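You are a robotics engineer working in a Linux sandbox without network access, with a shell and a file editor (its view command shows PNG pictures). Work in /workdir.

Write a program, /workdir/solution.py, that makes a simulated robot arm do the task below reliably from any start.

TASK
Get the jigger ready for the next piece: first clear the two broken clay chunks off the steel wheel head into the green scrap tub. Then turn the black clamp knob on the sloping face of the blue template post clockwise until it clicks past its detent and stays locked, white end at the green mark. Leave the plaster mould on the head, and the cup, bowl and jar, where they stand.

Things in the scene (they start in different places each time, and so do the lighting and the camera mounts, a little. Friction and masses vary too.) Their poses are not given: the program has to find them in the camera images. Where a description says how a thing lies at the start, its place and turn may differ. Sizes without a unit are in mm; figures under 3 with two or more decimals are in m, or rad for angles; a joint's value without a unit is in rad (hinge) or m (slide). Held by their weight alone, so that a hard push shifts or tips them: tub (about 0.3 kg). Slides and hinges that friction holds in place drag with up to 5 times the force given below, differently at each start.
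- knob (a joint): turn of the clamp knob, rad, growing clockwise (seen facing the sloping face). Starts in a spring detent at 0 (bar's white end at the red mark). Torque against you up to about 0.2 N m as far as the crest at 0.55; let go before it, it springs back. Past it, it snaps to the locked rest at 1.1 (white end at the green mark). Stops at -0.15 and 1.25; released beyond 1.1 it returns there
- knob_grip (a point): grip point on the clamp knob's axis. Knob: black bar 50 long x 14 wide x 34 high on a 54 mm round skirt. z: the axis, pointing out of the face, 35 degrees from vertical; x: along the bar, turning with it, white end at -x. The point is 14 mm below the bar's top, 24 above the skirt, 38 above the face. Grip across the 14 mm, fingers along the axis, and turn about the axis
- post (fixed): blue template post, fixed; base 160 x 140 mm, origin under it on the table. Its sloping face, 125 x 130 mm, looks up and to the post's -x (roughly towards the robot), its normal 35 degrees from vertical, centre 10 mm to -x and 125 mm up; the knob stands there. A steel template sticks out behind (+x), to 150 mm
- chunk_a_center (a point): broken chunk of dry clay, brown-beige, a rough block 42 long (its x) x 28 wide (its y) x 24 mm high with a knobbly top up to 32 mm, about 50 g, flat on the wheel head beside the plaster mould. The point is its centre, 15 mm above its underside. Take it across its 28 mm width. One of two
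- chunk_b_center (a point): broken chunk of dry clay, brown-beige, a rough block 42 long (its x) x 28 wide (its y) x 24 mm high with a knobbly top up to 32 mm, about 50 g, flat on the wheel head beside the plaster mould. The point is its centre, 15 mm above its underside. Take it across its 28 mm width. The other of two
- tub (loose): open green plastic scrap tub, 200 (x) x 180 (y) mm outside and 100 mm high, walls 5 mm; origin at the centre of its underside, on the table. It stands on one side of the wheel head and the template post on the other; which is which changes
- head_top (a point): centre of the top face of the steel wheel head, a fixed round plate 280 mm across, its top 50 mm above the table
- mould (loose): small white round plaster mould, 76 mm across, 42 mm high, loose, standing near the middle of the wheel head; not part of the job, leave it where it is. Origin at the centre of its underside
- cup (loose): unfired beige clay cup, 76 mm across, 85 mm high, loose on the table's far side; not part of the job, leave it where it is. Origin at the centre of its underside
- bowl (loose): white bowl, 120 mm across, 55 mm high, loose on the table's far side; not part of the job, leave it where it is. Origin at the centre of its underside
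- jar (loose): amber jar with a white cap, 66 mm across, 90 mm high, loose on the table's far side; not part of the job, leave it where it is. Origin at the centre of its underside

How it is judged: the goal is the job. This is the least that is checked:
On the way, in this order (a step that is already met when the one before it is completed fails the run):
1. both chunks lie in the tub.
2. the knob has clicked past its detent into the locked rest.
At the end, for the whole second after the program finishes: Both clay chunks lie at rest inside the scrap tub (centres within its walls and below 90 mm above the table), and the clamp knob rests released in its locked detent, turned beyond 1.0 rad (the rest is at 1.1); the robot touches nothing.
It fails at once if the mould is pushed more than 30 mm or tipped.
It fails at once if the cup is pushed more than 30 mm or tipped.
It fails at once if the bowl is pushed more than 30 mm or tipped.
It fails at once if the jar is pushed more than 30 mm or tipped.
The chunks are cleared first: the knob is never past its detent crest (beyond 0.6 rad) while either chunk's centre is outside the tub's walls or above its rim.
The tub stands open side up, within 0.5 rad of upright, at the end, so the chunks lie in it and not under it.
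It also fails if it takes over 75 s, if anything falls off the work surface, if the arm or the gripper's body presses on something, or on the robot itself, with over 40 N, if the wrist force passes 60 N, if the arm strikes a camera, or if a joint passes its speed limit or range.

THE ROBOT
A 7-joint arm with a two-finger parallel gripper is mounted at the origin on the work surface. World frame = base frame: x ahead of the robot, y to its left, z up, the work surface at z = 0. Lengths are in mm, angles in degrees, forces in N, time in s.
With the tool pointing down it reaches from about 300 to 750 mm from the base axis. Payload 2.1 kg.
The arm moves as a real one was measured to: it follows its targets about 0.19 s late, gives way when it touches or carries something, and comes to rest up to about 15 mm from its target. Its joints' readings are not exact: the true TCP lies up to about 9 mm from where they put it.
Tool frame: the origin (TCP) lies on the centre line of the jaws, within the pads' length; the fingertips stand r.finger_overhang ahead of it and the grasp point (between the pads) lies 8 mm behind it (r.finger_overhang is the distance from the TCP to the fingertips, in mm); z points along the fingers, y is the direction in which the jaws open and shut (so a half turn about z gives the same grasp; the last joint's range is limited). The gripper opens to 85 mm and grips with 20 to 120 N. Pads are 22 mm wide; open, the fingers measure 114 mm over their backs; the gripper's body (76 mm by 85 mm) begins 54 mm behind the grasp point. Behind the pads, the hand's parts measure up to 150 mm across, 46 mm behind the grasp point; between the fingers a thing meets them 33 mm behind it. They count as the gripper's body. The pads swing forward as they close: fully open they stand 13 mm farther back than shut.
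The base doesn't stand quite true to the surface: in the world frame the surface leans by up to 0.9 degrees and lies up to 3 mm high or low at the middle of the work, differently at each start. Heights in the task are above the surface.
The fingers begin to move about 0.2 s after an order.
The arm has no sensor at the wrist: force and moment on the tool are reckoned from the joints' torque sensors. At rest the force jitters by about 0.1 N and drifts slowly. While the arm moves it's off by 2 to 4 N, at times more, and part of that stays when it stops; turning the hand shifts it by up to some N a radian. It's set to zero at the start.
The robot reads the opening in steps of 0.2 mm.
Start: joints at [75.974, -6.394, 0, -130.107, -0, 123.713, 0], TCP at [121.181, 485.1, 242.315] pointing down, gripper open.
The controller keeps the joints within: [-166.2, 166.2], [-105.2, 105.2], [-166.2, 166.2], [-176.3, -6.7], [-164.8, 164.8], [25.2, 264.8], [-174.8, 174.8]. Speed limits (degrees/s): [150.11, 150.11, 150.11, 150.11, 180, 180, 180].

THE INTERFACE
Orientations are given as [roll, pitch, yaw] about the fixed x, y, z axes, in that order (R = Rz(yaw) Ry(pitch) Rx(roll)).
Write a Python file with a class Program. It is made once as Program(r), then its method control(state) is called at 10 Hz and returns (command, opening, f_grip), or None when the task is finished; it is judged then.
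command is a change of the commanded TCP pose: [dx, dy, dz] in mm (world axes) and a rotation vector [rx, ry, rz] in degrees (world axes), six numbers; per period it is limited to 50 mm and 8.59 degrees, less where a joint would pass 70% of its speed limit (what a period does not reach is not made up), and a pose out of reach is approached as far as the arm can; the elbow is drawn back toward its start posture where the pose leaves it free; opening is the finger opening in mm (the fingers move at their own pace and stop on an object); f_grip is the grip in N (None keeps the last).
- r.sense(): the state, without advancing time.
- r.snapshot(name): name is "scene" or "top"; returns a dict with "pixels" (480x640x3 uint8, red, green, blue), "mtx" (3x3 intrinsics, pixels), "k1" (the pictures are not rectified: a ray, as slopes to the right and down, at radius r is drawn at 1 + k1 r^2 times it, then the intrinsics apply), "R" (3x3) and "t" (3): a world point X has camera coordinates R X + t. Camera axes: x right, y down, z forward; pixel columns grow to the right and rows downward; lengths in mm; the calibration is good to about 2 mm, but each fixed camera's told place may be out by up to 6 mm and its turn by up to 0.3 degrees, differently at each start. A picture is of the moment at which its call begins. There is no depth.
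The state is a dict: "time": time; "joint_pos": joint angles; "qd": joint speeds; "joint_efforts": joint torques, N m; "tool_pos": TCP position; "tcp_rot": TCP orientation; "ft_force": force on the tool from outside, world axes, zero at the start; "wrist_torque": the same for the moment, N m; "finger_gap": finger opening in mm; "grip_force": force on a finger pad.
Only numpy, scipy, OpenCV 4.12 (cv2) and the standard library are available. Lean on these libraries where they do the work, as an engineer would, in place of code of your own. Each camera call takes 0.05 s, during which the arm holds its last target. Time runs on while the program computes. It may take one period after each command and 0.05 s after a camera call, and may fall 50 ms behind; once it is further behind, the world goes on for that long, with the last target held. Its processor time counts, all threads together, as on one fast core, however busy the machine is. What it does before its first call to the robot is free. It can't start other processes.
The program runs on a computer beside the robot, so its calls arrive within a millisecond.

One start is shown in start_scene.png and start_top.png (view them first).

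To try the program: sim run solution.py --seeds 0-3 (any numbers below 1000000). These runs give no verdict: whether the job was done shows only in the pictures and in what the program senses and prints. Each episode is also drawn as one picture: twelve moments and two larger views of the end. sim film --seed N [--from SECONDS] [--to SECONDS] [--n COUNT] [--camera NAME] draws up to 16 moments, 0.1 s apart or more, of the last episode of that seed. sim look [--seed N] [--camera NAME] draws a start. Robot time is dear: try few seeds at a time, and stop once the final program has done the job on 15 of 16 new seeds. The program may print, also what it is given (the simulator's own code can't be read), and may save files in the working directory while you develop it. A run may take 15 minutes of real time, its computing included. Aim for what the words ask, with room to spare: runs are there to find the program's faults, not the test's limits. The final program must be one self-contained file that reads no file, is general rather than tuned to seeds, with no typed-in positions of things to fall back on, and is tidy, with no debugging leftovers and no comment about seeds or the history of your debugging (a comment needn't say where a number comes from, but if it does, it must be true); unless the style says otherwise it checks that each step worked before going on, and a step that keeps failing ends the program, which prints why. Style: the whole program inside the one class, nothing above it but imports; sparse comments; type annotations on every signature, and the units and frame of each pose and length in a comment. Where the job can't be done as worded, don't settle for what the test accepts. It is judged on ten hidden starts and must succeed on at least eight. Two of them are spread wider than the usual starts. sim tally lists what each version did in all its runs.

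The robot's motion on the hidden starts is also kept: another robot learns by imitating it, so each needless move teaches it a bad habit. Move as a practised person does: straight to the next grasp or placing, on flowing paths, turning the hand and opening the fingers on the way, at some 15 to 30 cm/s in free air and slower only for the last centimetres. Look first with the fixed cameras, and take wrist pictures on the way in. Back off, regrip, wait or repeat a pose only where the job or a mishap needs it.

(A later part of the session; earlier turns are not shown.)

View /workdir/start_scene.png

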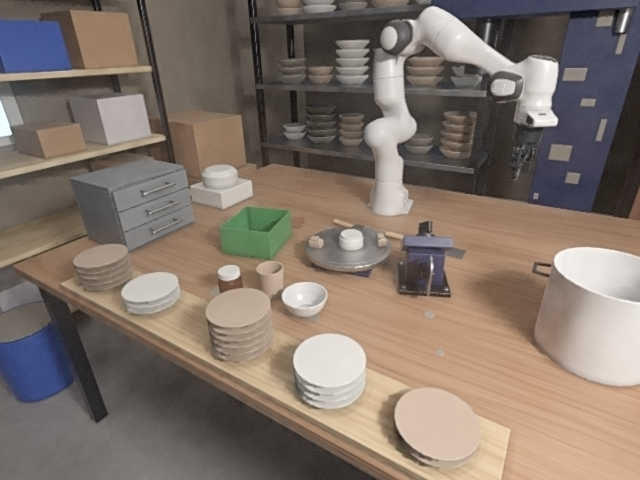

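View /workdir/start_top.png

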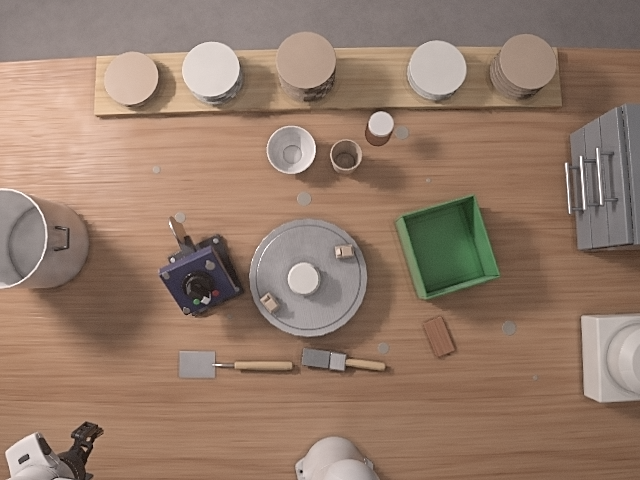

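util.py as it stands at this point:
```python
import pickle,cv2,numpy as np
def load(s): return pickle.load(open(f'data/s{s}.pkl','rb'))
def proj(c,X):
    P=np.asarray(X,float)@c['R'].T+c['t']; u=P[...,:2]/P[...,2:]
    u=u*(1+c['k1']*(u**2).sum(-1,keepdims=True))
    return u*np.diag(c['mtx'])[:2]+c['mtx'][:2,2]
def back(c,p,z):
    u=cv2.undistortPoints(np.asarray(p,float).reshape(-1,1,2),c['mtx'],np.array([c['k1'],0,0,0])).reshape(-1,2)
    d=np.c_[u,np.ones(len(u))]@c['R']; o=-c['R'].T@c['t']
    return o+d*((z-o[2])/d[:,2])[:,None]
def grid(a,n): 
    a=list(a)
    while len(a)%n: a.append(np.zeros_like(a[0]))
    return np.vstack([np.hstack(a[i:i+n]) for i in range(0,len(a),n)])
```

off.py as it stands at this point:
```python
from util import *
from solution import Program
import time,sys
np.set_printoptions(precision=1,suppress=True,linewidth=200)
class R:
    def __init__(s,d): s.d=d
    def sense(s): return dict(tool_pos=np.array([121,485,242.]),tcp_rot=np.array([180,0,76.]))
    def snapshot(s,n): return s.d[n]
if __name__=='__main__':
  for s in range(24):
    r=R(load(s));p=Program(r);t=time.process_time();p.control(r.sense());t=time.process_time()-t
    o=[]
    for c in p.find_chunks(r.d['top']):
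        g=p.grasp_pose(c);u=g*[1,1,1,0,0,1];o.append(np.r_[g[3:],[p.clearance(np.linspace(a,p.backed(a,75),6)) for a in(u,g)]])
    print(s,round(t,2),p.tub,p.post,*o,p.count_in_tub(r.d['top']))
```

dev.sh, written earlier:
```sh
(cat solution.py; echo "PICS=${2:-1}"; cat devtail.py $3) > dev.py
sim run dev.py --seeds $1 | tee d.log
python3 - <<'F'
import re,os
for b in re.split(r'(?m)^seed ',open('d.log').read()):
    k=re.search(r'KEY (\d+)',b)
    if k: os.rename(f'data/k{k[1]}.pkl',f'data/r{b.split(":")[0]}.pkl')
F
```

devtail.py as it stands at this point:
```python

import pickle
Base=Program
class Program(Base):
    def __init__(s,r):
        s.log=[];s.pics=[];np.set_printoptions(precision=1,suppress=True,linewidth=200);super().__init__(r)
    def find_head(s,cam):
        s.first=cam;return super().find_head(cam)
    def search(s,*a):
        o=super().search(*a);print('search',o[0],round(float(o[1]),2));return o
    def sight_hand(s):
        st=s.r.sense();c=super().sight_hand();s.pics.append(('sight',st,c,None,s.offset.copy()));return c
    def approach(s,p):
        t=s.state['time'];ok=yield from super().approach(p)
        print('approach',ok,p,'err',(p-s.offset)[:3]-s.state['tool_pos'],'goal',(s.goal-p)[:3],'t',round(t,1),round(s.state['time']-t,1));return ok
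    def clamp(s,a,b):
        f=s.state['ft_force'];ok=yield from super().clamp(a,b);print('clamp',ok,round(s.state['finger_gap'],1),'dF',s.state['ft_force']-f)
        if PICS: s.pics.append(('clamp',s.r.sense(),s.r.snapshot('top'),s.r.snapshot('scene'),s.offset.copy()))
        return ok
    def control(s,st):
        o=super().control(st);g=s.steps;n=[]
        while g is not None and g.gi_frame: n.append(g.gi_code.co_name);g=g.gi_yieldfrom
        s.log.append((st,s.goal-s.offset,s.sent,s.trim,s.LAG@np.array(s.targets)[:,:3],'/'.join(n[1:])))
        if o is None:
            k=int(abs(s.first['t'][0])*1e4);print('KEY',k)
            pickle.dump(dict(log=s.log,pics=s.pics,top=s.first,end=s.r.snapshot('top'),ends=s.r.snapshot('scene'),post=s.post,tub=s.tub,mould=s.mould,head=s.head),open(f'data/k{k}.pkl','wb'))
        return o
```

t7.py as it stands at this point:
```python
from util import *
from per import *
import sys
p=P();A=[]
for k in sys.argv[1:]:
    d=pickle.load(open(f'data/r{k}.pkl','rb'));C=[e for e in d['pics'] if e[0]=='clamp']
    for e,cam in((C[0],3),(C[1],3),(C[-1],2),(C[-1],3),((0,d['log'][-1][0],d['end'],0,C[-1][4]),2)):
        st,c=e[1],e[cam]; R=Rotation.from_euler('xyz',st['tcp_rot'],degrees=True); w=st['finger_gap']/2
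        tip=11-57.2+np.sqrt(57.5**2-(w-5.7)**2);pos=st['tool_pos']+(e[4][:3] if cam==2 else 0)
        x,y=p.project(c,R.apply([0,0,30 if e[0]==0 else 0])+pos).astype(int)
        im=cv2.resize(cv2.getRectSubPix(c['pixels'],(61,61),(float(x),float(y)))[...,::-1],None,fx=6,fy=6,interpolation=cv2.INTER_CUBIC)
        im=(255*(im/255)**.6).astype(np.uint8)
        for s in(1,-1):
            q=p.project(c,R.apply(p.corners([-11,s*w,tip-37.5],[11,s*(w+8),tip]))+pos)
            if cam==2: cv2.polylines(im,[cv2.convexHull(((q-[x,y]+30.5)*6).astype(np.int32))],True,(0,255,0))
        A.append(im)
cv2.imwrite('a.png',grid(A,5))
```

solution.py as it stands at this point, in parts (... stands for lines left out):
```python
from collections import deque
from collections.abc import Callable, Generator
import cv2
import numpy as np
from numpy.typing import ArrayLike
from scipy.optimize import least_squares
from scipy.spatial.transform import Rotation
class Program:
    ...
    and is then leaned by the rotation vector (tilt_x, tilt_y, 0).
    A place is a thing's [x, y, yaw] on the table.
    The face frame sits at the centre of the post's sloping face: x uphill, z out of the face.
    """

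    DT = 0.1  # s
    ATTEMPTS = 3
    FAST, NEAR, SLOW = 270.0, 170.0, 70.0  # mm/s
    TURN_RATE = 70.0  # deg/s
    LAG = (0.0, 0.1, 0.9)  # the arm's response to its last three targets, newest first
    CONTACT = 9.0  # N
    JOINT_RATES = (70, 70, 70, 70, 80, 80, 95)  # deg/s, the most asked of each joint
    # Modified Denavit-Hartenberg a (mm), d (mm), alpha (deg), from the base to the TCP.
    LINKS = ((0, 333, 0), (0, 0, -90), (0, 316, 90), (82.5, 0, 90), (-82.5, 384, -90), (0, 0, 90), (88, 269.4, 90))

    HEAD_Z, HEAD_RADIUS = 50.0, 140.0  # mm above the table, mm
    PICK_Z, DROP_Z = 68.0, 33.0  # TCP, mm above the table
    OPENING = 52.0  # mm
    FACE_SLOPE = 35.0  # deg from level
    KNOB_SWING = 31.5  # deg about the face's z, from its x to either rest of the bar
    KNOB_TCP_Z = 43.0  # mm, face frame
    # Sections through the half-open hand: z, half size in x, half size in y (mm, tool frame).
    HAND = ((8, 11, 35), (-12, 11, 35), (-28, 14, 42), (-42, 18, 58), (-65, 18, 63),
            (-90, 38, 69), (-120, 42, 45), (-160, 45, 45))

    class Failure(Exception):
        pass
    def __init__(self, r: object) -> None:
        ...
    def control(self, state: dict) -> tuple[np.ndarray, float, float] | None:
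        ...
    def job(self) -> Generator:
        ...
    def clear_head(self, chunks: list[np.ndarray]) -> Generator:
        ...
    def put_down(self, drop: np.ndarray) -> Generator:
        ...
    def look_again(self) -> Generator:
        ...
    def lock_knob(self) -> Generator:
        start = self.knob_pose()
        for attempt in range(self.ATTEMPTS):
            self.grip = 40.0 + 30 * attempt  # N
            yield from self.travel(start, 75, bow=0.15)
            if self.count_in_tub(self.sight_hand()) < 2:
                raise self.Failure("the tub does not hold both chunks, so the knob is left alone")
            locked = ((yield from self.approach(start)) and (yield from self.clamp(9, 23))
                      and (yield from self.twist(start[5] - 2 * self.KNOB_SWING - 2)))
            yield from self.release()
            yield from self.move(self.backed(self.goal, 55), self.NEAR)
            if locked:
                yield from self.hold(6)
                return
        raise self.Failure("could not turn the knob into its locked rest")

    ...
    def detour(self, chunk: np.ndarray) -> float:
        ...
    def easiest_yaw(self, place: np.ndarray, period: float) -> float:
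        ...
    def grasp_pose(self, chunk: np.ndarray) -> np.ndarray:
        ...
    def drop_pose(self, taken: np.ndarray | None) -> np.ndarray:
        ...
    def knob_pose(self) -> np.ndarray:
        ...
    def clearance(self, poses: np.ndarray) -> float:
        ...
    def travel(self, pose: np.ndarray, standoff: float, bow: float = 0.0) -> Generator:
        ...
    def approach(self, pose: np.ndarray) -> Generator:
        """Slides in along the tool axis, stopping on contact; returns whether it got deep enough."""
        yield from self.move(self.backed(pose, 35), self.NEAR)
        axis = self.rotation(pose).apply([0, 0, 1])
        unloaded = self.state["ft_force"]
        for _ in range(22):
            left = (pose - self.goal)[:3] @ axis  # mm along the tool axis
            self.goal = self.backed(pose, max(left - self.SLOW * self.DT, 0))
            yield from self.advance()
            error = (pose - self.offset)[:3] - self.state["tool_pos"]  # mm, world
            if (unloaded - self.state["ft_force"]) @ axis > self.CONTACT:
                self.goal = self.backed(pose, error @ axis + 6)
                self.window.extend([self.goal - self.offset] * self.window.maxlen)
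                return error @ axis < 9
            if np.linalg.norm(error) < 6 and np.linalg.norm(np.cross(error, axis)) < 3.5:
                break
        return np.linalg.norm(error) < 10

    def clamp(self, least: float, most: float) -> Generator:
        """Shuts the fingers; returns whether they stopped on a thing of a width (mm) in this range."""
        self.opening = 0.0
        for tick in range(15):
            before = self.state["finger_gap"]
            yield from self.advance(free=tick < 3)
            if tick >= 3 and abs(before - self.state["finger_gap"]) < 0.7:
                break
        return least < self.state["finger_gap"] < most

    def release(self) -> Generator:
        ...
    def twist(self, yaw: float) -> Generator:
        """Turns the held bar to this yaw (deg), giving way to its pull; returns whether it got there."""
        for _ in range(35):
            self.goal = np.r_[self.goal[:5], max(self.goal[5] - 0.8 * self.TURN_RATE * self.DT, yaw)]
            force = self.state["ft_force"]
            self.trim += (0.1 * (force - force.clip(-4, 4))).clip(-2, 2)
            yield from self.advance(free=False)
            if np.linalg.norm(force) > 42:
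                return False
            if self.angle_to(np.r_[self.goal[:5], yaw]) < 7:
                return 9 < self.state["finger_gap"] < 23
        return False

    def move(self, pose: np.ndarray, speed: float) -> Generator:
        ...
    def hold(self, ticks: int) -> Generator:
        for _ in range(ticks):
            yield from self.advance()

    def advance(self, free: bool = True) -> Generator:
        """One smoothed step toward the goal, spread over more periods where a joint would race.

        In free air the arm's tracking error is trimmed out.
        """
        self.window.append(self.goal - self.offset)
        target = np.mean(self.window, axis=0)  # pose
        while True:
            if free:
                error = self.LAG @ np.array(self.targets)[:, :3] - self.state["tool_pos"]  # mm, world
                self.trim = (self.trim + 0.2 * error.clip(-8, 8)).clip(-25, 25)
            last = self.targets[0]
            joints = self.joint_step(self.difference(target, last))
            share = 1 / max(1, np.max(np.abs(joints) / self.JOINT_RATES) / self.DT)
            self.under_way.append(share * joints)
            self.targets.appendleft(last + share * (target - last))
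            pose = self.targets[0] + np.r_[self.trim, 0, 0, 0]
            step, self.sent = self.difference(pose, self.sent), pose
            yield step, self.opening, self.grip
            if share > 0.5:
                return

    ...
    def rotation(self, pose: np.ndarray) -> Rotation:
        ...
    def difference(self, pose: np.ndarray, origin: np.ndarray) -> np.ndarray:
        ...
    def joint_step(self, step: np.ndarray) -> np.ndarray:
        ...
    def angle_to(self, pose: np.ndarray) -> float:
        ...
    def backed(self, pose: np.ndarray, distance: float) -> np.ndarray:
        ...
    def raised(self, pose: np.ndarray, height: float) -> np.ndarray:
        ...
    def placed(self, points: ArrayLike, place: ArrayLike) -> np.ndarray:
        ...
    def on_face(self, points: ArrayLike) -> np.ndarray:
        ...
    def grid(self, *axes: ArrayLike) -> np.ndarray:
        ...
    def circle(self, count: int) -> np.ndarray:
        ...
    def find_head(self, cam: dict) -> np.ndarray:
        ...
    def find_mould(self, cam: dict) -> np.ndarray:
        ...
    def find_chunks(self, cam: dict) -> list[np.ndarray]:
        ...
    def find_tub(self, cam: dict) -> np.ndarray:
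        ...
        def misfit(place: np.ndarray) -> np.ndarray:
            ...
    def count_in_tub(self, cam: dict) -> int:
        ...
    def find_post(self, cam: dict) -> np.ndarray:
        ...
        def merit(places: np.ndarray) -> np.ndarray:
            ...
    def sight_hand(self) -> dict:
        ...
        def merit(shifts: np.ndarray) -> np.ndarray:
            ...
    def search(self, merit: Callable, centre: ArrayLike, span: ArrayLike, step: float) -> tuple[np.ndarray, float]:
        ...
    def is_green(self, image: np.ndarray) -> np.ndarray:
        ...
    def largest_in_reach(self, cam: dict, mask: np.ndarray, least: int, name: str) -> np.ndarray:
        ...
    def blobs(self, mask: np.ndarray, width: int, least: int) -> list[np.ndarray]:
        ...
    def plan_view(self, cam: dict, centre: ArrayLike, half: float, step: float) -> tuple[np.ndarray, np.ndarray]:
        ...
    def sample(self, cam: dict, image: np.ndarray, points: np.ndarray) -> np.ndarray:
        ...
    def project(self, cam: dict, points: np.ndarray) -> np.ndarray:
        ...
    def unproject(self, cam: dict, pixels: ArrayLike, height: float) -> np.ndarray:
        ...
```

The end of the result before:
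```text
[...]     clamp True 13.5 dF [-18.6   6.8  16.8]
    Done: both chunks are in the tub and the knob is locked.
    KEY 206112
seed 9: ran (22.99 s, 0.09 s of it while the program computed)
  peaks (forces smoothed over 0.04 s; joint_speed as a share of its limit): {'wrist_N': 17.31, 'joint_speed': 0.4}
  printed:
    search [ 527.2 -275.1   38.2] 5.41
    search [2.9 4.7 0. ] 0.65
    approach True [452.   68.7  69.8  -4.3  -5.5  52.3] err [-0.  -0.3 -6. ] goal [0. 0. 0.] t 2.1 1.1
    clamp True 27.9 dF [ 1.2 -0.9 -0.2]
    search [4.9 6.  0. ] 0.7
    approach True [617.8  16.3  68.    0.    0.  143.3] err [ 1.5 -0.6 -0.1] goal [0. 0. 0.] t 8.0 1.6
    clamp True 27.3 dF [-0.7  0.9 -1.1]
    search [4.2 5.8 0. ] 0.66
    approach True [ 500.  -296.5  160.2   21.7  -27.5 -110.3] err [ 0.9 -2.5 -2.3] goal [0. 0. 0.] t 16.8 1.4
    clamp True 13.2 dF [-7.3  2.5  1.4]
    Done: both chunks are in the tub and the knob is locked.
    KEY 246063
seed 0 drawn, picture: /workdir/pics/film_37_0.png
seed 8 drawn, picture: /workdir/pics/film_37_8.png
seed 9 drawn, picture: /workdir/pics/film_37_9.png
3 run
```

```bash
cd /workdir; python3 - <<'E'
s=open('solution.py').read()
def rep(a,b):
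    global s
    assert a in s,a
    s=s.replace(a,b)
rep("KNOB_TCP_Z = 43.0","KNOB_TCP_Z = 42.0")
rep("self.trim += (0.1 * (force - force.clip(-4, 4))).clip(-2, 2)","self.trim = self.trim + 0.06 * (force - force.clip(-4, 4))")
rep("40.0 + 30 * attempt","30.0 + 30 * attempt")
rep("self.clamp(9, 23))","self.clamp(9, 23, 2.5))")
rep('''most: float) -> Generator:
        """Shuts the fingers; returns whether they stopped on a thing of a width (mm) in this range."""
        self.opening = 0.0
''','''most: float, give: float = 0.0) -> Generator:
        """Shuts the fingers; returns whether they stopped on a thing of a width (mm) in this range.

        The pads swing forward as they shut, so the hand may ease back by give (mm, tool axis).
        """
        self.opening = 0.0
        self.goal = self.backed(self.goal, give)
''')
open('solution.py','w').write(s)
E
bash dev.sh 8,3,14,16 0 | grep -v search
cat > fault.py <<'E'
Dev=Program
class Program(Dev):
    n=0;k=0
    def grasp_pose(s,c):
        s.n+=1;p=super().grasp_pose(c)
        if s.n==1: p[:3]+=s.rotation(p).apply([0,26,0])
        if s.n==3: p[2]+=32
        return p
    def approach(s,p):
        if p[2]>140:
            s.k+=1
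            if s.k==1: p=np.r_[p[:3]+s.rotation(p).apply([0,29,0]),p[3:]];yield from s.move(s.backed(p,75),100)
        return (yield from super().approach(p))
E
bash dev.sh 13,10 0 fault.py | grep -v search
```

```text
seed 8: stopped at 18.60 s: the program stopped with an error, or used up its computing time (18.6 s)
  peaks (forces smoothed over 0.04 s; joint_speed as a share of its limit): {'wrist_N': 4.09, 'joint_speed': 0.48}
  printed:
    Traceback (most recent call last):
      File "/workdir/dev.py", line 535, in control
        o=super().control(st);g=s.steps;n=[]
      File "/workdir/dev.py", line 63, in control
        return next(self.steps, None)
      File "/workdir/dev.py", line 80, in job
        yield from self.lock_knob()
      File "/workdir/dev.py", line 127, in lock_knob
        locked = ((yield from self.approach(start)) and (yield from self.clamp(9, 23, 2.5))
                                                                    ~~~~~~~~~~^^^^^^^^^^^^
    TypeError: Program.clamp() takes 3 positional arguments but 4 were given
    approach True [461.8 -96.5  68.    0.    0.  117.2] err [-0.7  1.4 -4.2] goal [0. 0. 0.] t 2.6 1.1
    clamp True 27.3 dF [-0.5  0.  -0.6]
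    approach True [444.3  83.4  68.    1.4 -11.9   6.7] err [2.7 1.5 1.3] goal [0. 0. 0.] t 9.3 1.3
    clamp True 27.3 dF [-0.4 -0.4 -1.9]
    approach True [ 502.9 -223.1  159.4    3.8  -34.8   37.7] err [-2.  -1.6 -0.8] goal [0. 0. 0.] t 17.1 1.5
seed 3: stopped at 18.87 s: the program stopped with an error, or used up its computing time (18.87 s, 0.07 s of it while the program computed)
  peaks (forces smoothed over 0.04 s; joint_speed as a share of its limit): {'wrist_N': 4.74, 'joint_speed': 0.42}
  printed:
    Traceback (most recent call last):
      File "/workdir/dev.py", line 535, in control
        o=super().control(st);g=s.steps;n=[]
      File "/workdir/dev.py", line 63, in control
        return next(self.steps, None)
      File "/workdir/dev.py", line 80, in job
        yield from self.lock_knob()
      File "/workdir/dev.py", line 127, in lock_knob
        locked = ((yield from self.approach(start)) and (yield from self.clamp(9, 23, 2.5))
                                                                    ~~~~~~~~~~^^^^^^^^^^^^
    TypeError: Program.clamp() takes 3 positional arguments but 4 were given
    approach True [552.4  93.8  68.    0.    0.   87.6] err [-0.8 -0.2 -4.7] goal [0. 0. 0.] t 2.3 1.8
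    clamp True 27.3 dF [-1.2 -0.6  3.7]
    approach True [ 524.8 -103.3   68.     0.     0.    83.6] err [ 2.4 -0.3  0.1] goal [0. 0. 0.] t 8.9 1.7
    clamp True 27.3 dF [ 0.8 -0.  -0.9]
    approach True [437.7 278.7 159.4 -17.4 -30.4   1.7] err [-1.   2.   1.9] goal [0. 0. 0.] t 17.3 1.6
seed 14: stopped at 18.37 s: the program stopped with an error, or used up its computing time (18.37 s, 0.07 s of it while the program computed)
  peaks (forces smoothed over 0.04 s; joint_speed as a share of its limit): {'wrist_N': 3.11, 'joint_speed': 0.46}
  printed:
    Traceback (most recent call last):
      File "/workdir/dev.py", line 535, in control
        o=super().control(st);g=s.steps;n=[]
      File "/workdir/dev.py", line 63, in control
        return next(self.steps, None)
      File "/workdir/dev.py", line 80, in job
        yield from self.lock_knob()
      File "/workdir/dev.py", line 127, in lock_knob
        locked = ((yield from self.approach(start)) and (yield from self.clamp(9, 23, 2.5))
                                                                    ~~~~~~~~~~^^^^^^^^^^^^
    TypeError: Program.clamp() takes 3 positional arguments but 4 were given
    approach True [396.1 146.6  68.    0.    0.   -7.4] err [-0.  -0.3 -5.7] goal [0. 0. 0.] t 1.8 1.1
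    clamp True 27.3 dF [ 0.2  0.3 -0.5]
    approach True [553.8  22.9  68.    0.    0.   60.8] err [ 1.2 -2.1 -5.1] goal [0. 0. 0.] t 8.3 1.2
    clamp True 27.3 dF [-0.6  0.6 -0.7]
    approach True [ 444.3 -414.7  159.4    9.4  -33.7   47.1] err [ 1.7 -2.2 -3.1] goal [0. 0. 0.] t 17.2 1.2
seed 16: stopped at 19.81 s: the program stopped with an error, or used up its computing time (19.81 s, 0.11 s of it while the program computed)
  peaks (forces smoothed over 0.04 s; joint_speed as a share of its limit): {'wrist_N': 4.37, 'joint_speed': 0.5}
  printed:
    Traceback (most recent call last):
      File "/workdir/dev.py", line 535, in control
        o=super().control(st);g=s.steps;n=[]
      File "/workdir/dev.py", line 63, in control
        return next(self.steps, None)
      File "/workdir/dev.py", line 80, in job
        yield from self.lock_knob()
      File "/workdir/dev.py", line 127, in lock_knob
        locked = ((yield from self.approach(start)) and (yield from self.clamp(9, 23, 2.5))
                                                                    ~~~~~~~~~~^^^^^^^^^^^^
    TypeError: Program.clamp() takes 3 positional arguments but 4 were given
    approach True [625.8 -18.   69.8  -5.5   4.4 141.5] err [-0.2 -2.8 -0.9] goal [0. 0. 0.] t 2.9 1.5
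    clamp True 28.2 dF [ 0.5 -0.7 -0.8]
    approach True [ 518.3 -182.    68.     0.     0.    13.9] err [ 2.5 -1.7  1.1] goal [0. 0. 0.] t 9.7 1.5
    clamp True 27.3 dF [-0.8  0.3 -0.8]
    approach True [426.4 352.6 159.4  -2.4 -34.9  27.5] err [-0.6  3.2 -0.5] goal [0. 0. 0.] t 18.4 1.4
seed 3 drawn, picture: /workdir/pics/film_41_3.png
seed 8 drawn, picture: /workdir/pics/film_41_8.png
seed 14 drawn, picture: /workdir/pics/film_41_14.png
seed 16 drawn, picture: /workdir/pics/film_41_16.png
4 run
seed 13: stopped at 30.06 s: the force at the wrist passed 60 N (30.06 s)
  peaks (forces smoothed over 0.04 s; joint_speed as a share of its limit): {'wrist_N': 61.67, 'joint_speed': 0.46}
  printed:
    approach False [543.1 -12.6  68.    0.    0.  112.7] err [ -4.6  -2.6 -20.5] goal [ 0.  -0.  26.5] t 2.5 1.1
    approach True [525.8 -22.4  68.    0.    0.  111.6] err [ 2.4 -0.3  1.2] goal [0. 0. 0.] t 8.1 1.4
    clamp True 27.3 dF [ 1.1 -0.4  0.2]
    approach True [533.  131.7 100.    0.    0.   34.7] err [3.4 0.6 1.7] goal [0. 0. 0.] t 14.9 1.5
    clamp False 0.0 dF [ 1.1 -0.3 -0.7]
    approach True [532.4 131.7  68.    0.    0.   35. ] err [3.1 0.4 0.6] goal [0. 0. 0.] t 20.3 1.6
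    clamp True 27.5 dF [-0.2  0.1 -0. ]
seed 10: stopped at 32.04 s: the program stopped with an error, or used up its computing time (32.04 s, 0.09 s of it while the program computed)
  peaks (forces smoothed over 0.04 s; joint_speed as a share of its limit): {'wrist_N': 46.16, 'joint_speed': 0.45}
  printed:
    Traceback (most recent call last):
      File "/workdir/dev.py", line 535, in control
        o=super().control(st);g=s.steps;n=[]
      File "/workdir/dev.py", line 63, in control
        return next(self.steps, None)
      File "/workdir/dev.py", line 80, in job
        yield from self.lock_knob()
      File "/workdir/dev.py", line 127, in lock_knob
        locked = ((yield from self.approach(start)) and (yield from self.clamp(9, 23, 2.5))
                                                                    ~~~~~~~~~~^^^^^^^^^^^^
    TypeError: Program.clamp() takes 3 positional arguments but 4 were given
    approach False [651.   48.4  68.    0.    0.   61.7] err [  0.1  -5.2 -20.9] goal [ 0.   0.  26.9] t 2.7 1.1
    approach True [631.9  61.3  68.    0.    0.   63.1] err [-1.7  0.5 -3.2] goal [0. 0. 0.] t 8.0 1.2
    clamp True 27.3 dF [-0.3  0.3  0.8]
    approach True [488.2 -11.1 100.    0.    0.   31.6] err [ 3.5 -0.5  2.7] goal [0. 0. 0.] t 14.5 1.5
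    clamp False 0.0 dF [ 0.4  1.3 -0.8]
    approach True [488.1 -11.1  68.    0.    0.   31.4] err [ 2.2 -0.6  1.4] goal [0. 0. 0.] t 20.2 1.4
    clamp True 27.3 dF [ 0.6 -0.6 -1.6]
    approach False [623.3 257.7 168.1  12.2 -32.8  51.9] err [ 13.2   7.2 -16.7] goal [-15.2  -5.7  23.1] t 28.6 1.1
    approach True [603.1 276.5 159.4  12.2 -32.8  51.9] err [ 1.5 -0.6  1.7] goal [0. 0. 0.] t 30.6 1.4
seed 10 drawn, picture: /workdir/pics/film_43_10.png
seed 13 drawn, picture: /workdir/pics/film_43_13.png
2 run
```

```bash
cd /workdir; sed -i 's/def clamp(s,a,b)/def clamp(s,*a)/; s/super().clamp(a,b)/super().clamp(*a)/' devtail.py; python3 - <<'E'
s=open('solution.py').read()
def rep(a,b):
    global s
    assert a in s,a
    s=s.replace(a,b)
rep("270.0, 170.0, 70.0","270.0, 170.0, 50.0")
rep("CONTACT = 9.0","CONTACT = 7.0")
rep("self.backed(pose, 35)","self.backed(pose, 40)")
rep("for _ in range(22)","for _ in range(26)")
rep('''                self.goal = self.backed(pose, error @ axis + 6)
                self.window.extend([self.goal - self.offset] * self.window.maxlen)
                return error @ axis < 9
''','''                deep_enough = error @ axis < 9
                self.goal = self.backed(pose, error @ axis + (6 if deep_enough else 20))
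                self.window.extend([self.goal - self.offset] * self.window.maxlen)
                return deep_enough
''')
open('solution.py','w').write(s)
E
bash dev.sh 13 0 fault.py | grep -v search;  bash dev.sh 8,3 0 | grep -v search; python3 - <<'E'
import pickle,numpy as np
for l in pickle.load(open('data/r13.pkl','rb'))['log']:
    if np.linalg.norm(l[0]['ft_force'])>8: print(round(l[0]['time'],1),l[0]['ft_force'].round(),l[5])
E
```

```text
seed 13: ran (37.75 s, 0.1 s of it while the program computed)
  peaks (forces smoothed over 0.04 s; joint_speed as a share of its limit): {'wrist_N': 45.44, 'joint_speed': 0.4}
  printed:
    approach False [543.1 -12.6  68.    0.    0.  112.7] err [ -3.2  -2.1 -20.4] goal [ 0.  -0.  40.4] t 2.6 1.1
    approach True [522.2 -22.   68.    0.    0.  111.9] err [ 2.2  0.  -2.6] goal [0. 0. 0.] t 8.2 1.5
    clamp True 27.3 dF [-0.9  0.1 -1.3]
    approach True [533.1 131.6 100.    0.    0.   34.8] err [2.7 0.5 1.1] goal [0. 0. 0.] t 15.1 1.7
    clamp False 0.0 dF [-0.9  0.2 -0.7]
    approach True [532.6 131.9  68.    0.    0.   35.5] err [ 2.5  0.6 -0.6] goal [0. 0. 0.] t 20.6 1.6
    clamp True 27.7 dF [-0.2  0.  -2. ]
    approach False [ 489.  -351.5  168.1   -5.1  -34.6   23.1] err [  7.3  -4.8 -21.6] goal [-24.    3.6  34.6] t 29.5 1.1
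    approach True [ 480.3 -325.2  159.4   -5.1  -34.6   23.1] err [ 3.7  0.2 -3.9] goal [0. 0. 0.] t 31.5 1.5
    clamp True 13.0 dF [-5.5  3.4  2.3]
    Done: both chunks are in the tub and the knob is locked.
    KEY 212176
seed 13 drawn, picture: /workdir/pics/film_44_13.png
1 run
seed 8: ran (23.97 s, 0.07 s of it while the program computed)
  peaks (forces smoothed over 0.04 s; joint_speed as a share of its limit): {'wrist_N': 30.8, 'joint_speed': 0.47}
  printed:
    approach True [461.8 -96.5  68.    0.    0.  117.2] err [-1.6  1.3 -3.7] goal [0. 0. 0.] t 2.7 1.6
    clamp True 27.3 dF [-1.5 -0.   4.9]
    approach True [444.3  83.4  68.    1.4 -11.9   6.7] err [ 2.4  1.3 -4.8] goal [0. 0. 0.] t 9.8 1.4
    clamp True 27.3 dF [ 0.  -1.5 -0.6]
    approach True [ 502.9 -223.1  159.4    3.8  -34.8   37.7] err [ 1.8 -0.7 -5. ] goal [0. 0. 0.] t 17.7 1.4
    clamp True 13.9 dF [-15.5   6.7  13.1]
    Done: both chunks are in the tub and the knob is locked.
    KEY 206112
seed 3: ran (24.17 s, 0.07 s of it while the program computed)
  peaks (forces smoothed over 0.04 s; joint_speed as a share of its limit): {'wrist_N': 10.54, 'joint_speed': 0.42}
  printed:
    approach True [552.4  93.8  68.    0.    0.   87.6] err [ 0.1 -1.  -4.4] goal [0. 0. 0.] t 2.3 2.0
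    clamp True 27.3 dF [-2.9 -0.   5.6]
    approach True [ 524.8 -103.3   68.     0.     0.    83.6] err [ 2.1 -0.4  0.5] goal [0. 0. 0.] t 9.1 1.8
    clamp True 27.3 dF [-0.4 -0.3 -1.4]
    approach True [437.7 278.7 159.4 -17.4 -30.4   1.7] err [ 2.2 -0.5 -4.1] goal [0. 0. 0.] t 17.6 1.6
    clamp True 13.2 dF [-3.9 -2.3  3.1]
    Done: both chunks are in the tub and the knob is locked.
    KEY 157044
seed 3 drawn, picture: /workdir/pics/film_46_3.png
seed 8 drawn, picture: /workdir/pics/film_46_8.png
2 run
3.8 [-1. -1. 10.] clear_head/look_again/release/advance
30.6 [-12.  11.  11.] lock_knob/release/advance
30.7 [-17.  13.  19.] lock_knob/release/advance
33.5 [  9.  -5. -16.] lock_knob/clamp/clamp/advance
```

```bash
cd /workdir; python3 - <<'E'
s=open('solution.py').read()
def rep(a,b):
    global s
    assert a in s,a
    s=s.replace(a,b)
rep('''            force = self.state["ft_force"]
            self.trim = self.trim + 0.06 * (force - force.clip(-4, 4))
''','')
rep("np.linalg.norm(force) > 42",'np.linalg.norm(self.state["ft_force"]) > 42')
rep('''.clip(-25, 25)
''','''.clip(-25, 25)
            else:
                force = self.state["ft_force"]  # N, world
                self.trim = self.trim + 0.06 * (force - force.clip(-4, 4))
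''')
rep("In free air the arm's tracking error is trimmed out.","In free air the arm's tracking error is trimmed out; in contact it gives way to the force.")
rep("(deg), giving way to its pull; returns","(deg); returns")
open('solution.py','w').write(s)
E
cat > chk.py <<'E'
from util import *
from off import R,Program
import sys
A=[]
for k in sys.argv[1:]:
    d=pickle.load(open(f'data/r{k}.pkl','rb'));p=Program(R(d));p.head,p.tub,p.post=d['head'],d['tub'],d['post'];c=d['end']
    F={}
    for l in d['log']:
        n='/'.join(l[5].split('/')[:2]);F[n]=max(F.get(n,0),np.linalg.norm(l[0]['ft_force']))
    sc=d['pics'][-1][2];im,pts=p.plan_view(sc,[*p.tub[:2],28],130,1);loc=p.placed(pts-[*p.tub[:2],0],[0,0,-p.tub[2]])
    ar=[int(b.sum()) for b in p.blobs((abs(loc[...,:2])<[95,85]).all(2)&(im[...,0]>.9*im[...,1]),7,30)]
    print(k,'mould',(p.find_mould(c)-p.find_mould(d['top']))[:2],'tub',(p.find_tub(c)-p.tub)[:2],'areas',ar,{n:round(f) for n,f in F.items() if f>8})
    t=[]
    for X,h in((p.placed(p.on_face([0,0,30]),p.post),40),(np.r_[p.tub[:2],50],55)):
        x,y=p.project(c,X);t.append(cv2.resize(cv2.getRectSubPix(c['pixels'],(2*h,2*h),(x,y))[...,::-1],(240,240),interpolation=cv2.INTER_CUBIC))
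    t=np.hstack(t);cv2.putText(t,k,(5,20),0,.7,(0,255,255),2);A.append(t)
cv2.imwrite('a.png',grid(A,3))
E
bash dev.sh 100-105 0 | grep -v drawn; python3 chk.py {100..105}
```

View /workdir/a.png

```text
seed 100: ran (24.52 s, 0.12 s of it while the program computed)
  peaks (forces smoothed over 0.04 s; joint_speed as a share of its limit): {'wrist_N': 16.19, 'joint_speed': 0.47}
  printed:
    search [ 496.2 -308.3   -3.6] 4.77
    search [-5.6 -3.6  0. ] 0.51
    approach True [560.5 -87.6  68.    0.    0.  -30.5] err [-2.2 -1.  -4.3] goal [0. 0. 0.] t 2.9 1.5
    clamp True 27.3 dF [-0.6  0.6  2.4]
    search [-4.  -3.3  0. ] 0.44
    approach True [694.9  45.4  68.    0.    0.  -14. ] err [ 0.1 -0.5 -4. ] goal [0. 0. 0.] t 9.9 1.5
    clamp True 27.1 dF [-1.2 -0.7 -1.3]
    search [-4.2 -4.2  0. ] 0.3
    approach True [ 462.2 -306.1  159.4   -2.2  -34.9   27.9] err [ 1.  -1.8 -2.7] goal [0. 0. 0.] t 18.2 1.6
    clamp True 13.7 dF [-8.4  4.5  5.3]
    Done: both chunks are in the tub and the knob is locked.
    KEY 1850
seed 101: ran (24.92 s, 0.12 s of it while the program computed)
  peaks (forces smoothed over 0.04 s; joint_speed as a share of its limit): {'wrist_N': 10.54, 'joint_speed': 0.32}
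  printed:
    search [485.2 198.6 -27.6] 5.74
    search [-2.4  2.7  0. ] 0.73
    approach True [671.5   3.9  68.    0.    0.   74. ] err [-0.6 -1.1 -4.4] goal [0. 0. 0.] t 3.0 1.9
    clamp True 27.5 dF [-1.2 -1.4  6.7]
    search [-1.1  3.8  0. ] 0.78
    approach True [ 559.5 -116.    68.     0.     0.   -17.3] err [ 2.7  0.2 -1. ] goal [0. 0. 0.] t 10.2 1.7
    clamp True 27.3 dF [ 1.5  0.2 -1.3]
    search [-5.6  1.1  0. ] 0.52
    approach True [455.  214.4 159.4 -16.2 -31.    3.9] err [ 1.2 -3.  -3.2] goal [0. 0. 0.] t 18.6 1.6
    clamp True 13.2 dF [ 3.7  1.7 -3.4]
    Done: both chunks are in the tub and the knob is locked.
    KEY 215961
seed 102: ran (25.12 s, 0.12 s of it while the program computed)
  peaks (forces smoothed over 0.04 s; joint_speed as a share of its limit): {'wrist_N': 9.56, 'joint_speed': 0.53}
  printed:
    search [592.  372.9  12.9] 6.14
    search [0.7 5.3 0. ] 0.67
    approach True [547.8 139.6  68.    0.    0.  142.5] err [-2.  -1.8 -4.2] goal [0. 0. 0.] t 2.3 1.5
    clamp True 27.3 dF [-0.4  0.3  5.1]
    search [3.1 4.4 0. ] 0.74
    approach True [489.8 -47.8  68.    0.    0.   -8.3] err [ 2.8 -0.  -2.2] goal [0. 0. 0.] t 9.9 1.5
    clamp True 27.3 dF [-0.5  0.6 -0.9]
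    search [-0.7  4.2  0. ] 0.57
    approach True [558.7 365.3 159.4   7.8 -34.1  44.4] err [ 1.4  1.  -3.3] goal [0. 0. 0.] t 18.9 1.4
    clamp True 13.5 dF [-6.3 -3.9  3.6]
    Done: both chunks are in the tub and the knob is locked.
    KEY 124578
seed 103: ran (24.03 s, 0.13 s of it while the program computed)
  peaks (forces smoothed over 0.04 s; joint_speed as a share of its limit): {'wrist_N': 7.83, 'joint_speed': 0.51}
  printed:
    search [ 597.  -315.   -14.2] 5.26
    search [-2.9  9.8  0. ] 0.72
    approach True [574.1 -41.   69.8  -4.5  -5.4  50.1] err [-0.5 -1.3 -3.7] goal [0. 0. 0.] t 2.8 1.6
    clamp True 27.5 dF [ 0.1 -0.6 -1.5]
    search [-2.4 11.1  0. ] 0.79
    approach True [ 683.1 -167.9   68.     0.     0.    48.9] err [-0.3 -0.7 -4.1] goal [0. 0. 0.] t 9.6 1.5
    clamp True 27.3 dF [ 0.8  0.5 -1.1]
    search [-2.7 11.3  0. ] 0.69
    approach True [ 563.9 -306.6  159.4   -8.6  -33.9   17.3] err [ 1.8 -1.1 -2.7] goal [0. 0. 0.] t 17.8 1.4
    clamp True 13.5 dF [-6.1  2.3  2.4]
    Done: both chunks are in the tub and the knob is locked.
    KEY 196700
seed 104: ran (23.75 s, 0.05 s of it while the program computed)
  peaks (forces smoothed over 0.04 s; joint_speed as a share of its limit): {'wrist_N': 15.66, 'joint_speed': 0.35}
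  printed:
    search [ 644.7 -234.2   16.4] 5.53
    search [-7.1  1.8  0. ] 0.66
    approach True [403.5 119.   68.    0.    0.   46.5] err [-1.5  0.1 -3.2] goal [0. 0. 0.] t 1.9 1.6
    clamp True 27.3 dF [-1.5  0.6 -1. ]
    search [-6.7  3.3  0. ] 0.74
    approach True [433.4 -38.1  68.    0.    0.  119.9] err [ 3.3  0.2 -4.4] goal [0. 0. 0.] t 8.8 1.4
    clamp True 27.3 dF [-0.6  0.5 -0.2]
    search [-5.8  6.   0. ] 0.77
    approach True [ 612.  -243.9  159.4    9.9  -33.6   47.9] err [ 2.8 -0.6 -4.2] goal [0. 0. 0.] t 17.5 1.4
    clamp True 13.5 dF [-4.8  2.4  1.3]
    Done: both chunks are in the tub and the knob is locked.
    KEY 15284
seed 105: ran (26.1 s)
  peaks (forces smoothed over 0.04 s; joint_speed as a share of its limit): {'wrist_N': 23.44, 'joint_speed': 0.49}
  printed:
    search [470.1 237.4  12. ] 6.67
    search [3.3 9.1 0. ] 0.74
    approach True [684.1  18.9  68.    0.    0.  110.4] err [-0.3 -0.7 -4.5] goal [0. 0. 0.] t 2.9 1.9
    clamp True 27.3 dF [-2.1 -0.3  6.6]
    search [3.6 8.9 0. ] 0.79
    approach True [698.1 -67.7  68.    0.    0.  -24.4] err [-0.4 -2.5 -3.8] goal [0. 0. 0.] t 11.1 1.6
    clamp True 27.3 dF [-0.1  0.3 -0.7]
    search [3.1 8.  0. ] 0.65
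    approach True [436.7 230.3 159.4   7.3 -34.2  43.5] err [ 1.9  2.1 -2.5] goal [0. 0. 0.] t 19.9 1.4
    clamp True 16.6 dF [-6.3 -2.5  5.4]
    Done: both chunks are in the tub and the knob is locked.
    KEY 269968
6 run
100 mould [0. 0.] tub [-0.3  0.7] areas [1368, 1242] {'lock_knob/clamp': 16, 'lock_knob/twist': 16, 'lock_knob/release': 9}
101 mould [0. 0.] tub [-0.  0.] areas [1292, 1269] {'lock_knob/twist': 11, 'lock_knob/release': 11}
102 mould [ 0. -1.] tub [-0.2  0.6] areas [1353, 1238] {'lock_knob/twist': 9}
103 mould [0. 0.] tub [ 0.  -0.5] areas [1239, 1177] {'lock_knob/twist': 9, 'lock_knob/release': 9}
104 mould [-1.  0.] tub [-0.1 -0. ] areas [1510, 1379] {'lock_knob/clamp': 15}
105 mould [0. 0.] tub [-0.1 -0.2] areas [1172, 1091] {'clear_head/put_down': 8, 'lock_knob/clamp': 10, 'lock_knob/twist': 31, 'lock_knob/move': 14}
```

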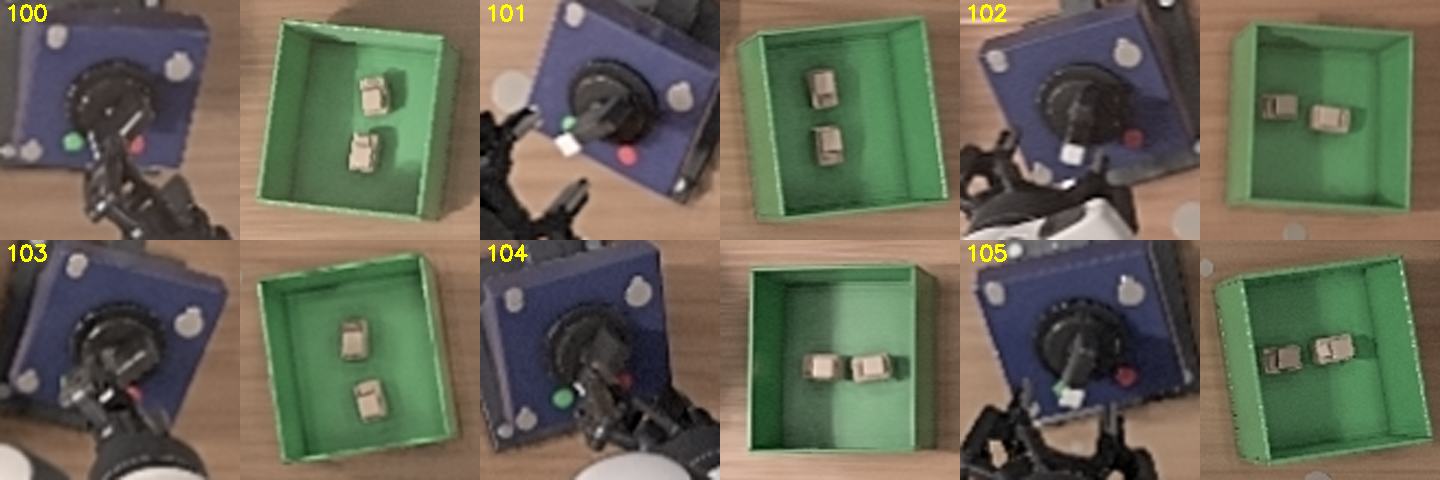

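```bash
cd /workdir; python3 - <<'E'
from util import *
from off import R,Program
from scipy.spatial.transform import Rotation as Ro
d=pickle.load(open('data/r105.pkl','rb'))
for l in d['log']:
    if l[0]['time']>20.9: print(round(l[0]['time'],1),l[0]['joint_pos'].round(),l[0]['tool_pos'],l[0]['ft_force'],l[3],l[5][10:17])
A=[]
d=pickle.load(open('data/r100.pkl','rb'));p=Program(R(d))
for _,st,c,_,off in d['pics']:
    w=Ro.from_euler('xyz',st['tcp_rot'],degrees=True)*Ro.from_euler('z',-st['joint_pos'][6],degrees=True)
    q=p.project(c,st['tool_pos']+off[:3]+w.apply([3,0,-338.5])+34*(w*Ro.from_euler('y',-12,degrees=True)).apply(p.circle(30)));x,y=q.mean(0).astype(int)
    im=cv2.resize(cv2.getRectSubPix(c['pixels'],(71,71),(float(x),float(y)))[...,::-1],None,fx=5,fy=5,interpolation=cv2.INTER_CUBIC)
    for u in q: cv2.circle(im,((u-[x,y]+35.5)*5).astype(int),1,(0,255,0),-1)
    A.append(im)
for cam in('end','ends'):
  for k in(100,103,104):
    d=pickle.load(open(f'data/r{k}.pkl','rb'));c=d[cam]
    q=p.project(c,p.placed(p.on_face(p.placed(p.grid([-25,25],[-7,7],[52]),[0,0,-31.5])),d['post']));x,y=q.mean(0).astype(int)
    im=cv2.resize(cv2.getRectSubPix(c['pixels'],(45,45),(float(x),float(y)))[...,::-1],(355,355),interpolation=cv2.INTER_CUBIC);im=(255*(im/255)**.55).astype(np.uint8)
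    cv2.polylines(im,[cv2.convexHull(((q-[x,y]+22.5)*355/45).astype(np.int32))],True,(0,255,0));A.append(im)
cv2.imwrite('a.png',grid(A,3))
E
```

View /workdir/a.png

```text
21.0 [ -14.  -18.   52. -166.   17.  185.  -21.] [420.4 213.2 172.6] [-1.6 -1.4  0.4] [7.4 3.9 0.7] approac
21.1 [ -18.  -17.   55. -165.   16.  186.  -21.] [424.8 216.  168.3] [-1.7 -1.7  0.1] [7.5 4.8 1.3] approac
21.2 [ -22.  -16.   59. -165.   15.  187.  -20.] [428.6 218.4 164.7] [-1.1 -1.   0.5] [7.4 5.4 1.9] approac
21.3 [ -25.  -15.   62. -164.   14.  187.  -19.] [431.7 220.3 161.9] [-1.  -1.5  0.4] [7.2 5.6 2.3] clamp/c
21.4 [ -28.  -15.   64. -164.   14.  188.  -19.] [434.  221.7 160.1] [-0.4 -1.1  0.8] [6.8 5.7 2.6] clamp/c
21.5 [ -29.  -15.   65. -163.   13.  188.  -18.] [435.4 222.5 159.1] [-1.4 -1.8  1.6] [6.3 5.7 2.8] clamp/c
21.6 [ -29.  -15.   65. -163.   13.  188.  -18.] [435.9 223.1 159. ] [-1.2 -1.9  1.4] [6.3 5.7 2.8] clamp/c
21.7 [ -29.  -15.   65. -163.   12.  188.  -17.] [435.7 223.9 159. ] [-1.1 -1.5  1.2] [6.3 5.7 2.8] clamp/c
21.8 [ -29.  -15.   65. -163.   12.  188.  -17.] [435.4 224.4 159. ] [-7.  -4.3  5.8] [6.1 5.6 2.9] clamp/c
21.9 [ -29.  -15.   65. -163.   12.  188.  -17.] [435.5 224.4 159. ] [-7.3 -4.   5.7] [5.9 5.6 3. ] twist/a
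22.0 [ -29.  -15.   65. -163.   11.  188.  -16.] [435.4 224.4 159. ] [-6.  -3.6  4.2] [5.8 5.6 3. ] twist/a
22.1 [ -29.  -15.   65. -163.   11.  188.  -16.] [435.4 224.3 159.1] [-4.4 -3.1  2.5] [5.8 5.6 3. ] twist/a
22.2 [ -29.  -15.   65. -163.   11.  188.  -15.] [435.4 224.3 159.1] [-2.2 -2.9  2.2] [5.8 5.6 3. ] twist/a
22.3 [ -29.  -15.   65. -163.   11.  188.  -13.] [435.4 224.3 159.1] [-3.1 -3.7  1.8] [5.8 5.6 3. ] twist/a
22.4 [ -29.  -15.   65. -163.   11.  188.  -10.] [435.5 224.1 159.2] [-1.8 -1.7  0.1] [5.8 5.6 3. ] twist/a
22.5 [ -29.  -15.   65. -163.   13.  188.   -6.] [435.5 223.8 159.3] [ 1.2  0.1 -3.5] [5.8 5.6 3. ] twist/a
22.6 [ -28.  -14.   65. -163.   15.  188.   -3.] [435.6 223.5 159.3] [ 0.5  0.1 -1.9] [5.8 5.6 3. ] twist/a
22.7 [ -28.  -14.   65. -163.   16.  188.    1.] [435.8 223.3 159.3] [ 0.8 -0.5 -1.7] [5.8 5.6 3. ] twist/a
22.8 [ -28.  -14.   66. -163.   18.  188.    5.] [435.8 223.2 159.4] [-24.7   2.   18.5] [4.5 5.6 3.9] twist/a
22.9 [ -28.  -14.   66. -163.   21.  188.    9.] [435.2 222.4 160. ] [  9.2   1.2 -10.7] [4.8 5.6 3.5] twist/a
23.0 [ -28.  -14.   66. -163.   22.  188.   13.] [435.3 222.2 159.9] [ 6.1 -2.8 -5.6] [5.  5.6 3.4] twist/a
23.1 [ -28.  -14.   66. -163.   24.  188.   17.] [435.4 222.  159.8] [ 0.1 -3.5  0.8] [5.  5.6 3.4] twist/a
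23.2 [ -28.  -14.   67. -163.   26.  188.   21.] [435.5 221.8 159.8] [ 1.7 -3.7 -1.4] [5.  5.6 3.4] twist/a
23.3 [ -28.  -14.   67. -163.   27.  188.   25.] [435.5 221.6 159.9] [ 2.6 -4.1 -1.5] [5.  5.6 3.4] twist/a
23.4 [ -28.  -14.   67. -162.   28.  188.   28.] [435.5 221.4 159.8] [ 1.9 -4.6 -0.6] [5.  5.6 3.4] release
23.5 [ -28.  -14.   67. -162.   28.  188.   31.] [435.5 221.4 159.8] [ 0.4 -6.2 -1.3] [5.  5.5 3.4] release
23.6 [ -28.  -14.   67. -162.   28.  188.   32.] [435.5 221.4 159.8] [-0.6 -7.2 -0.9] [5.  5.3 3.4] release
23.7 [ -28.  -14.   67. -163.   28.  188.   33.] [433.7 216.2 158.3] [ -6.1 -11.5   3.8] [4.7 6.4 4.1] move/ad
23.8 [ -28.  -14.   67. -163.   28.  188.   34.] [433.7 217.  158.9] [-1.1 -4.8  0.8] [4.4 7.5 4.6] move/ad
23.9 [ -27.  -14.   67. -163.   28.  188.   35.] [434.1 220.9 160.9] [-1.7 -4.   0.1] [4.  7.7 4.7] move/ad
24.0 [ -25.  -14.   65. -163.   28.  188.   35.] [433.7 224.4 163.9] [-0.8 -4.4 -1.5] [3.3 7.1 4.8] move/ad
24.1 [ -22.  -15.   62. -163.   28.  187.   35.] [432.7 227.2 168.4] [ 0.2 -3.9 -0.2] [2.2 5.9 4.9] hold/ad
24.2 [ -18.  -16.   58. -163.   28.  186.   35.] [429.7 228.1 173.6] [ 0.6 -3.4 -0.5] [0.7 4.3 5.3] hold/ad
24.3 [ -13.  -18.   53. -164.   28.  184.   35.] [424.9 227.6 180.2] [ 0.1 -3.8 -0.1] [-0.9  2.7  6.3] hold/ad
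24.4 [  -9.  -20.   50. -164.   28.  182.   35.] [419.1 226.4 188.2] [ 0.3 -4.3  0.4] [-2.5  1.1  7.3] hold/ad
24.5 [  -6.  -23.   47. -165.   28.  180.   35.] [413.2 224.9 196.5] [ 0.7 -4.6  0. ] [-4.  -0.5  8.1] hold/ad
24.6 [  -4.  -25.   46. -166.   29.  178.   35.] [408.2 222.8 203.8] [ 0.1 -4.   0.4] [-5.1 -1.9  8.2] hold/ad
24.7 [  -3.  -27.   45. -167.   29.  177.   35.] [404.4 220.4 208.9] [-0.2 -2.9  1. ] [-5.1 -1.9  8.2]
```

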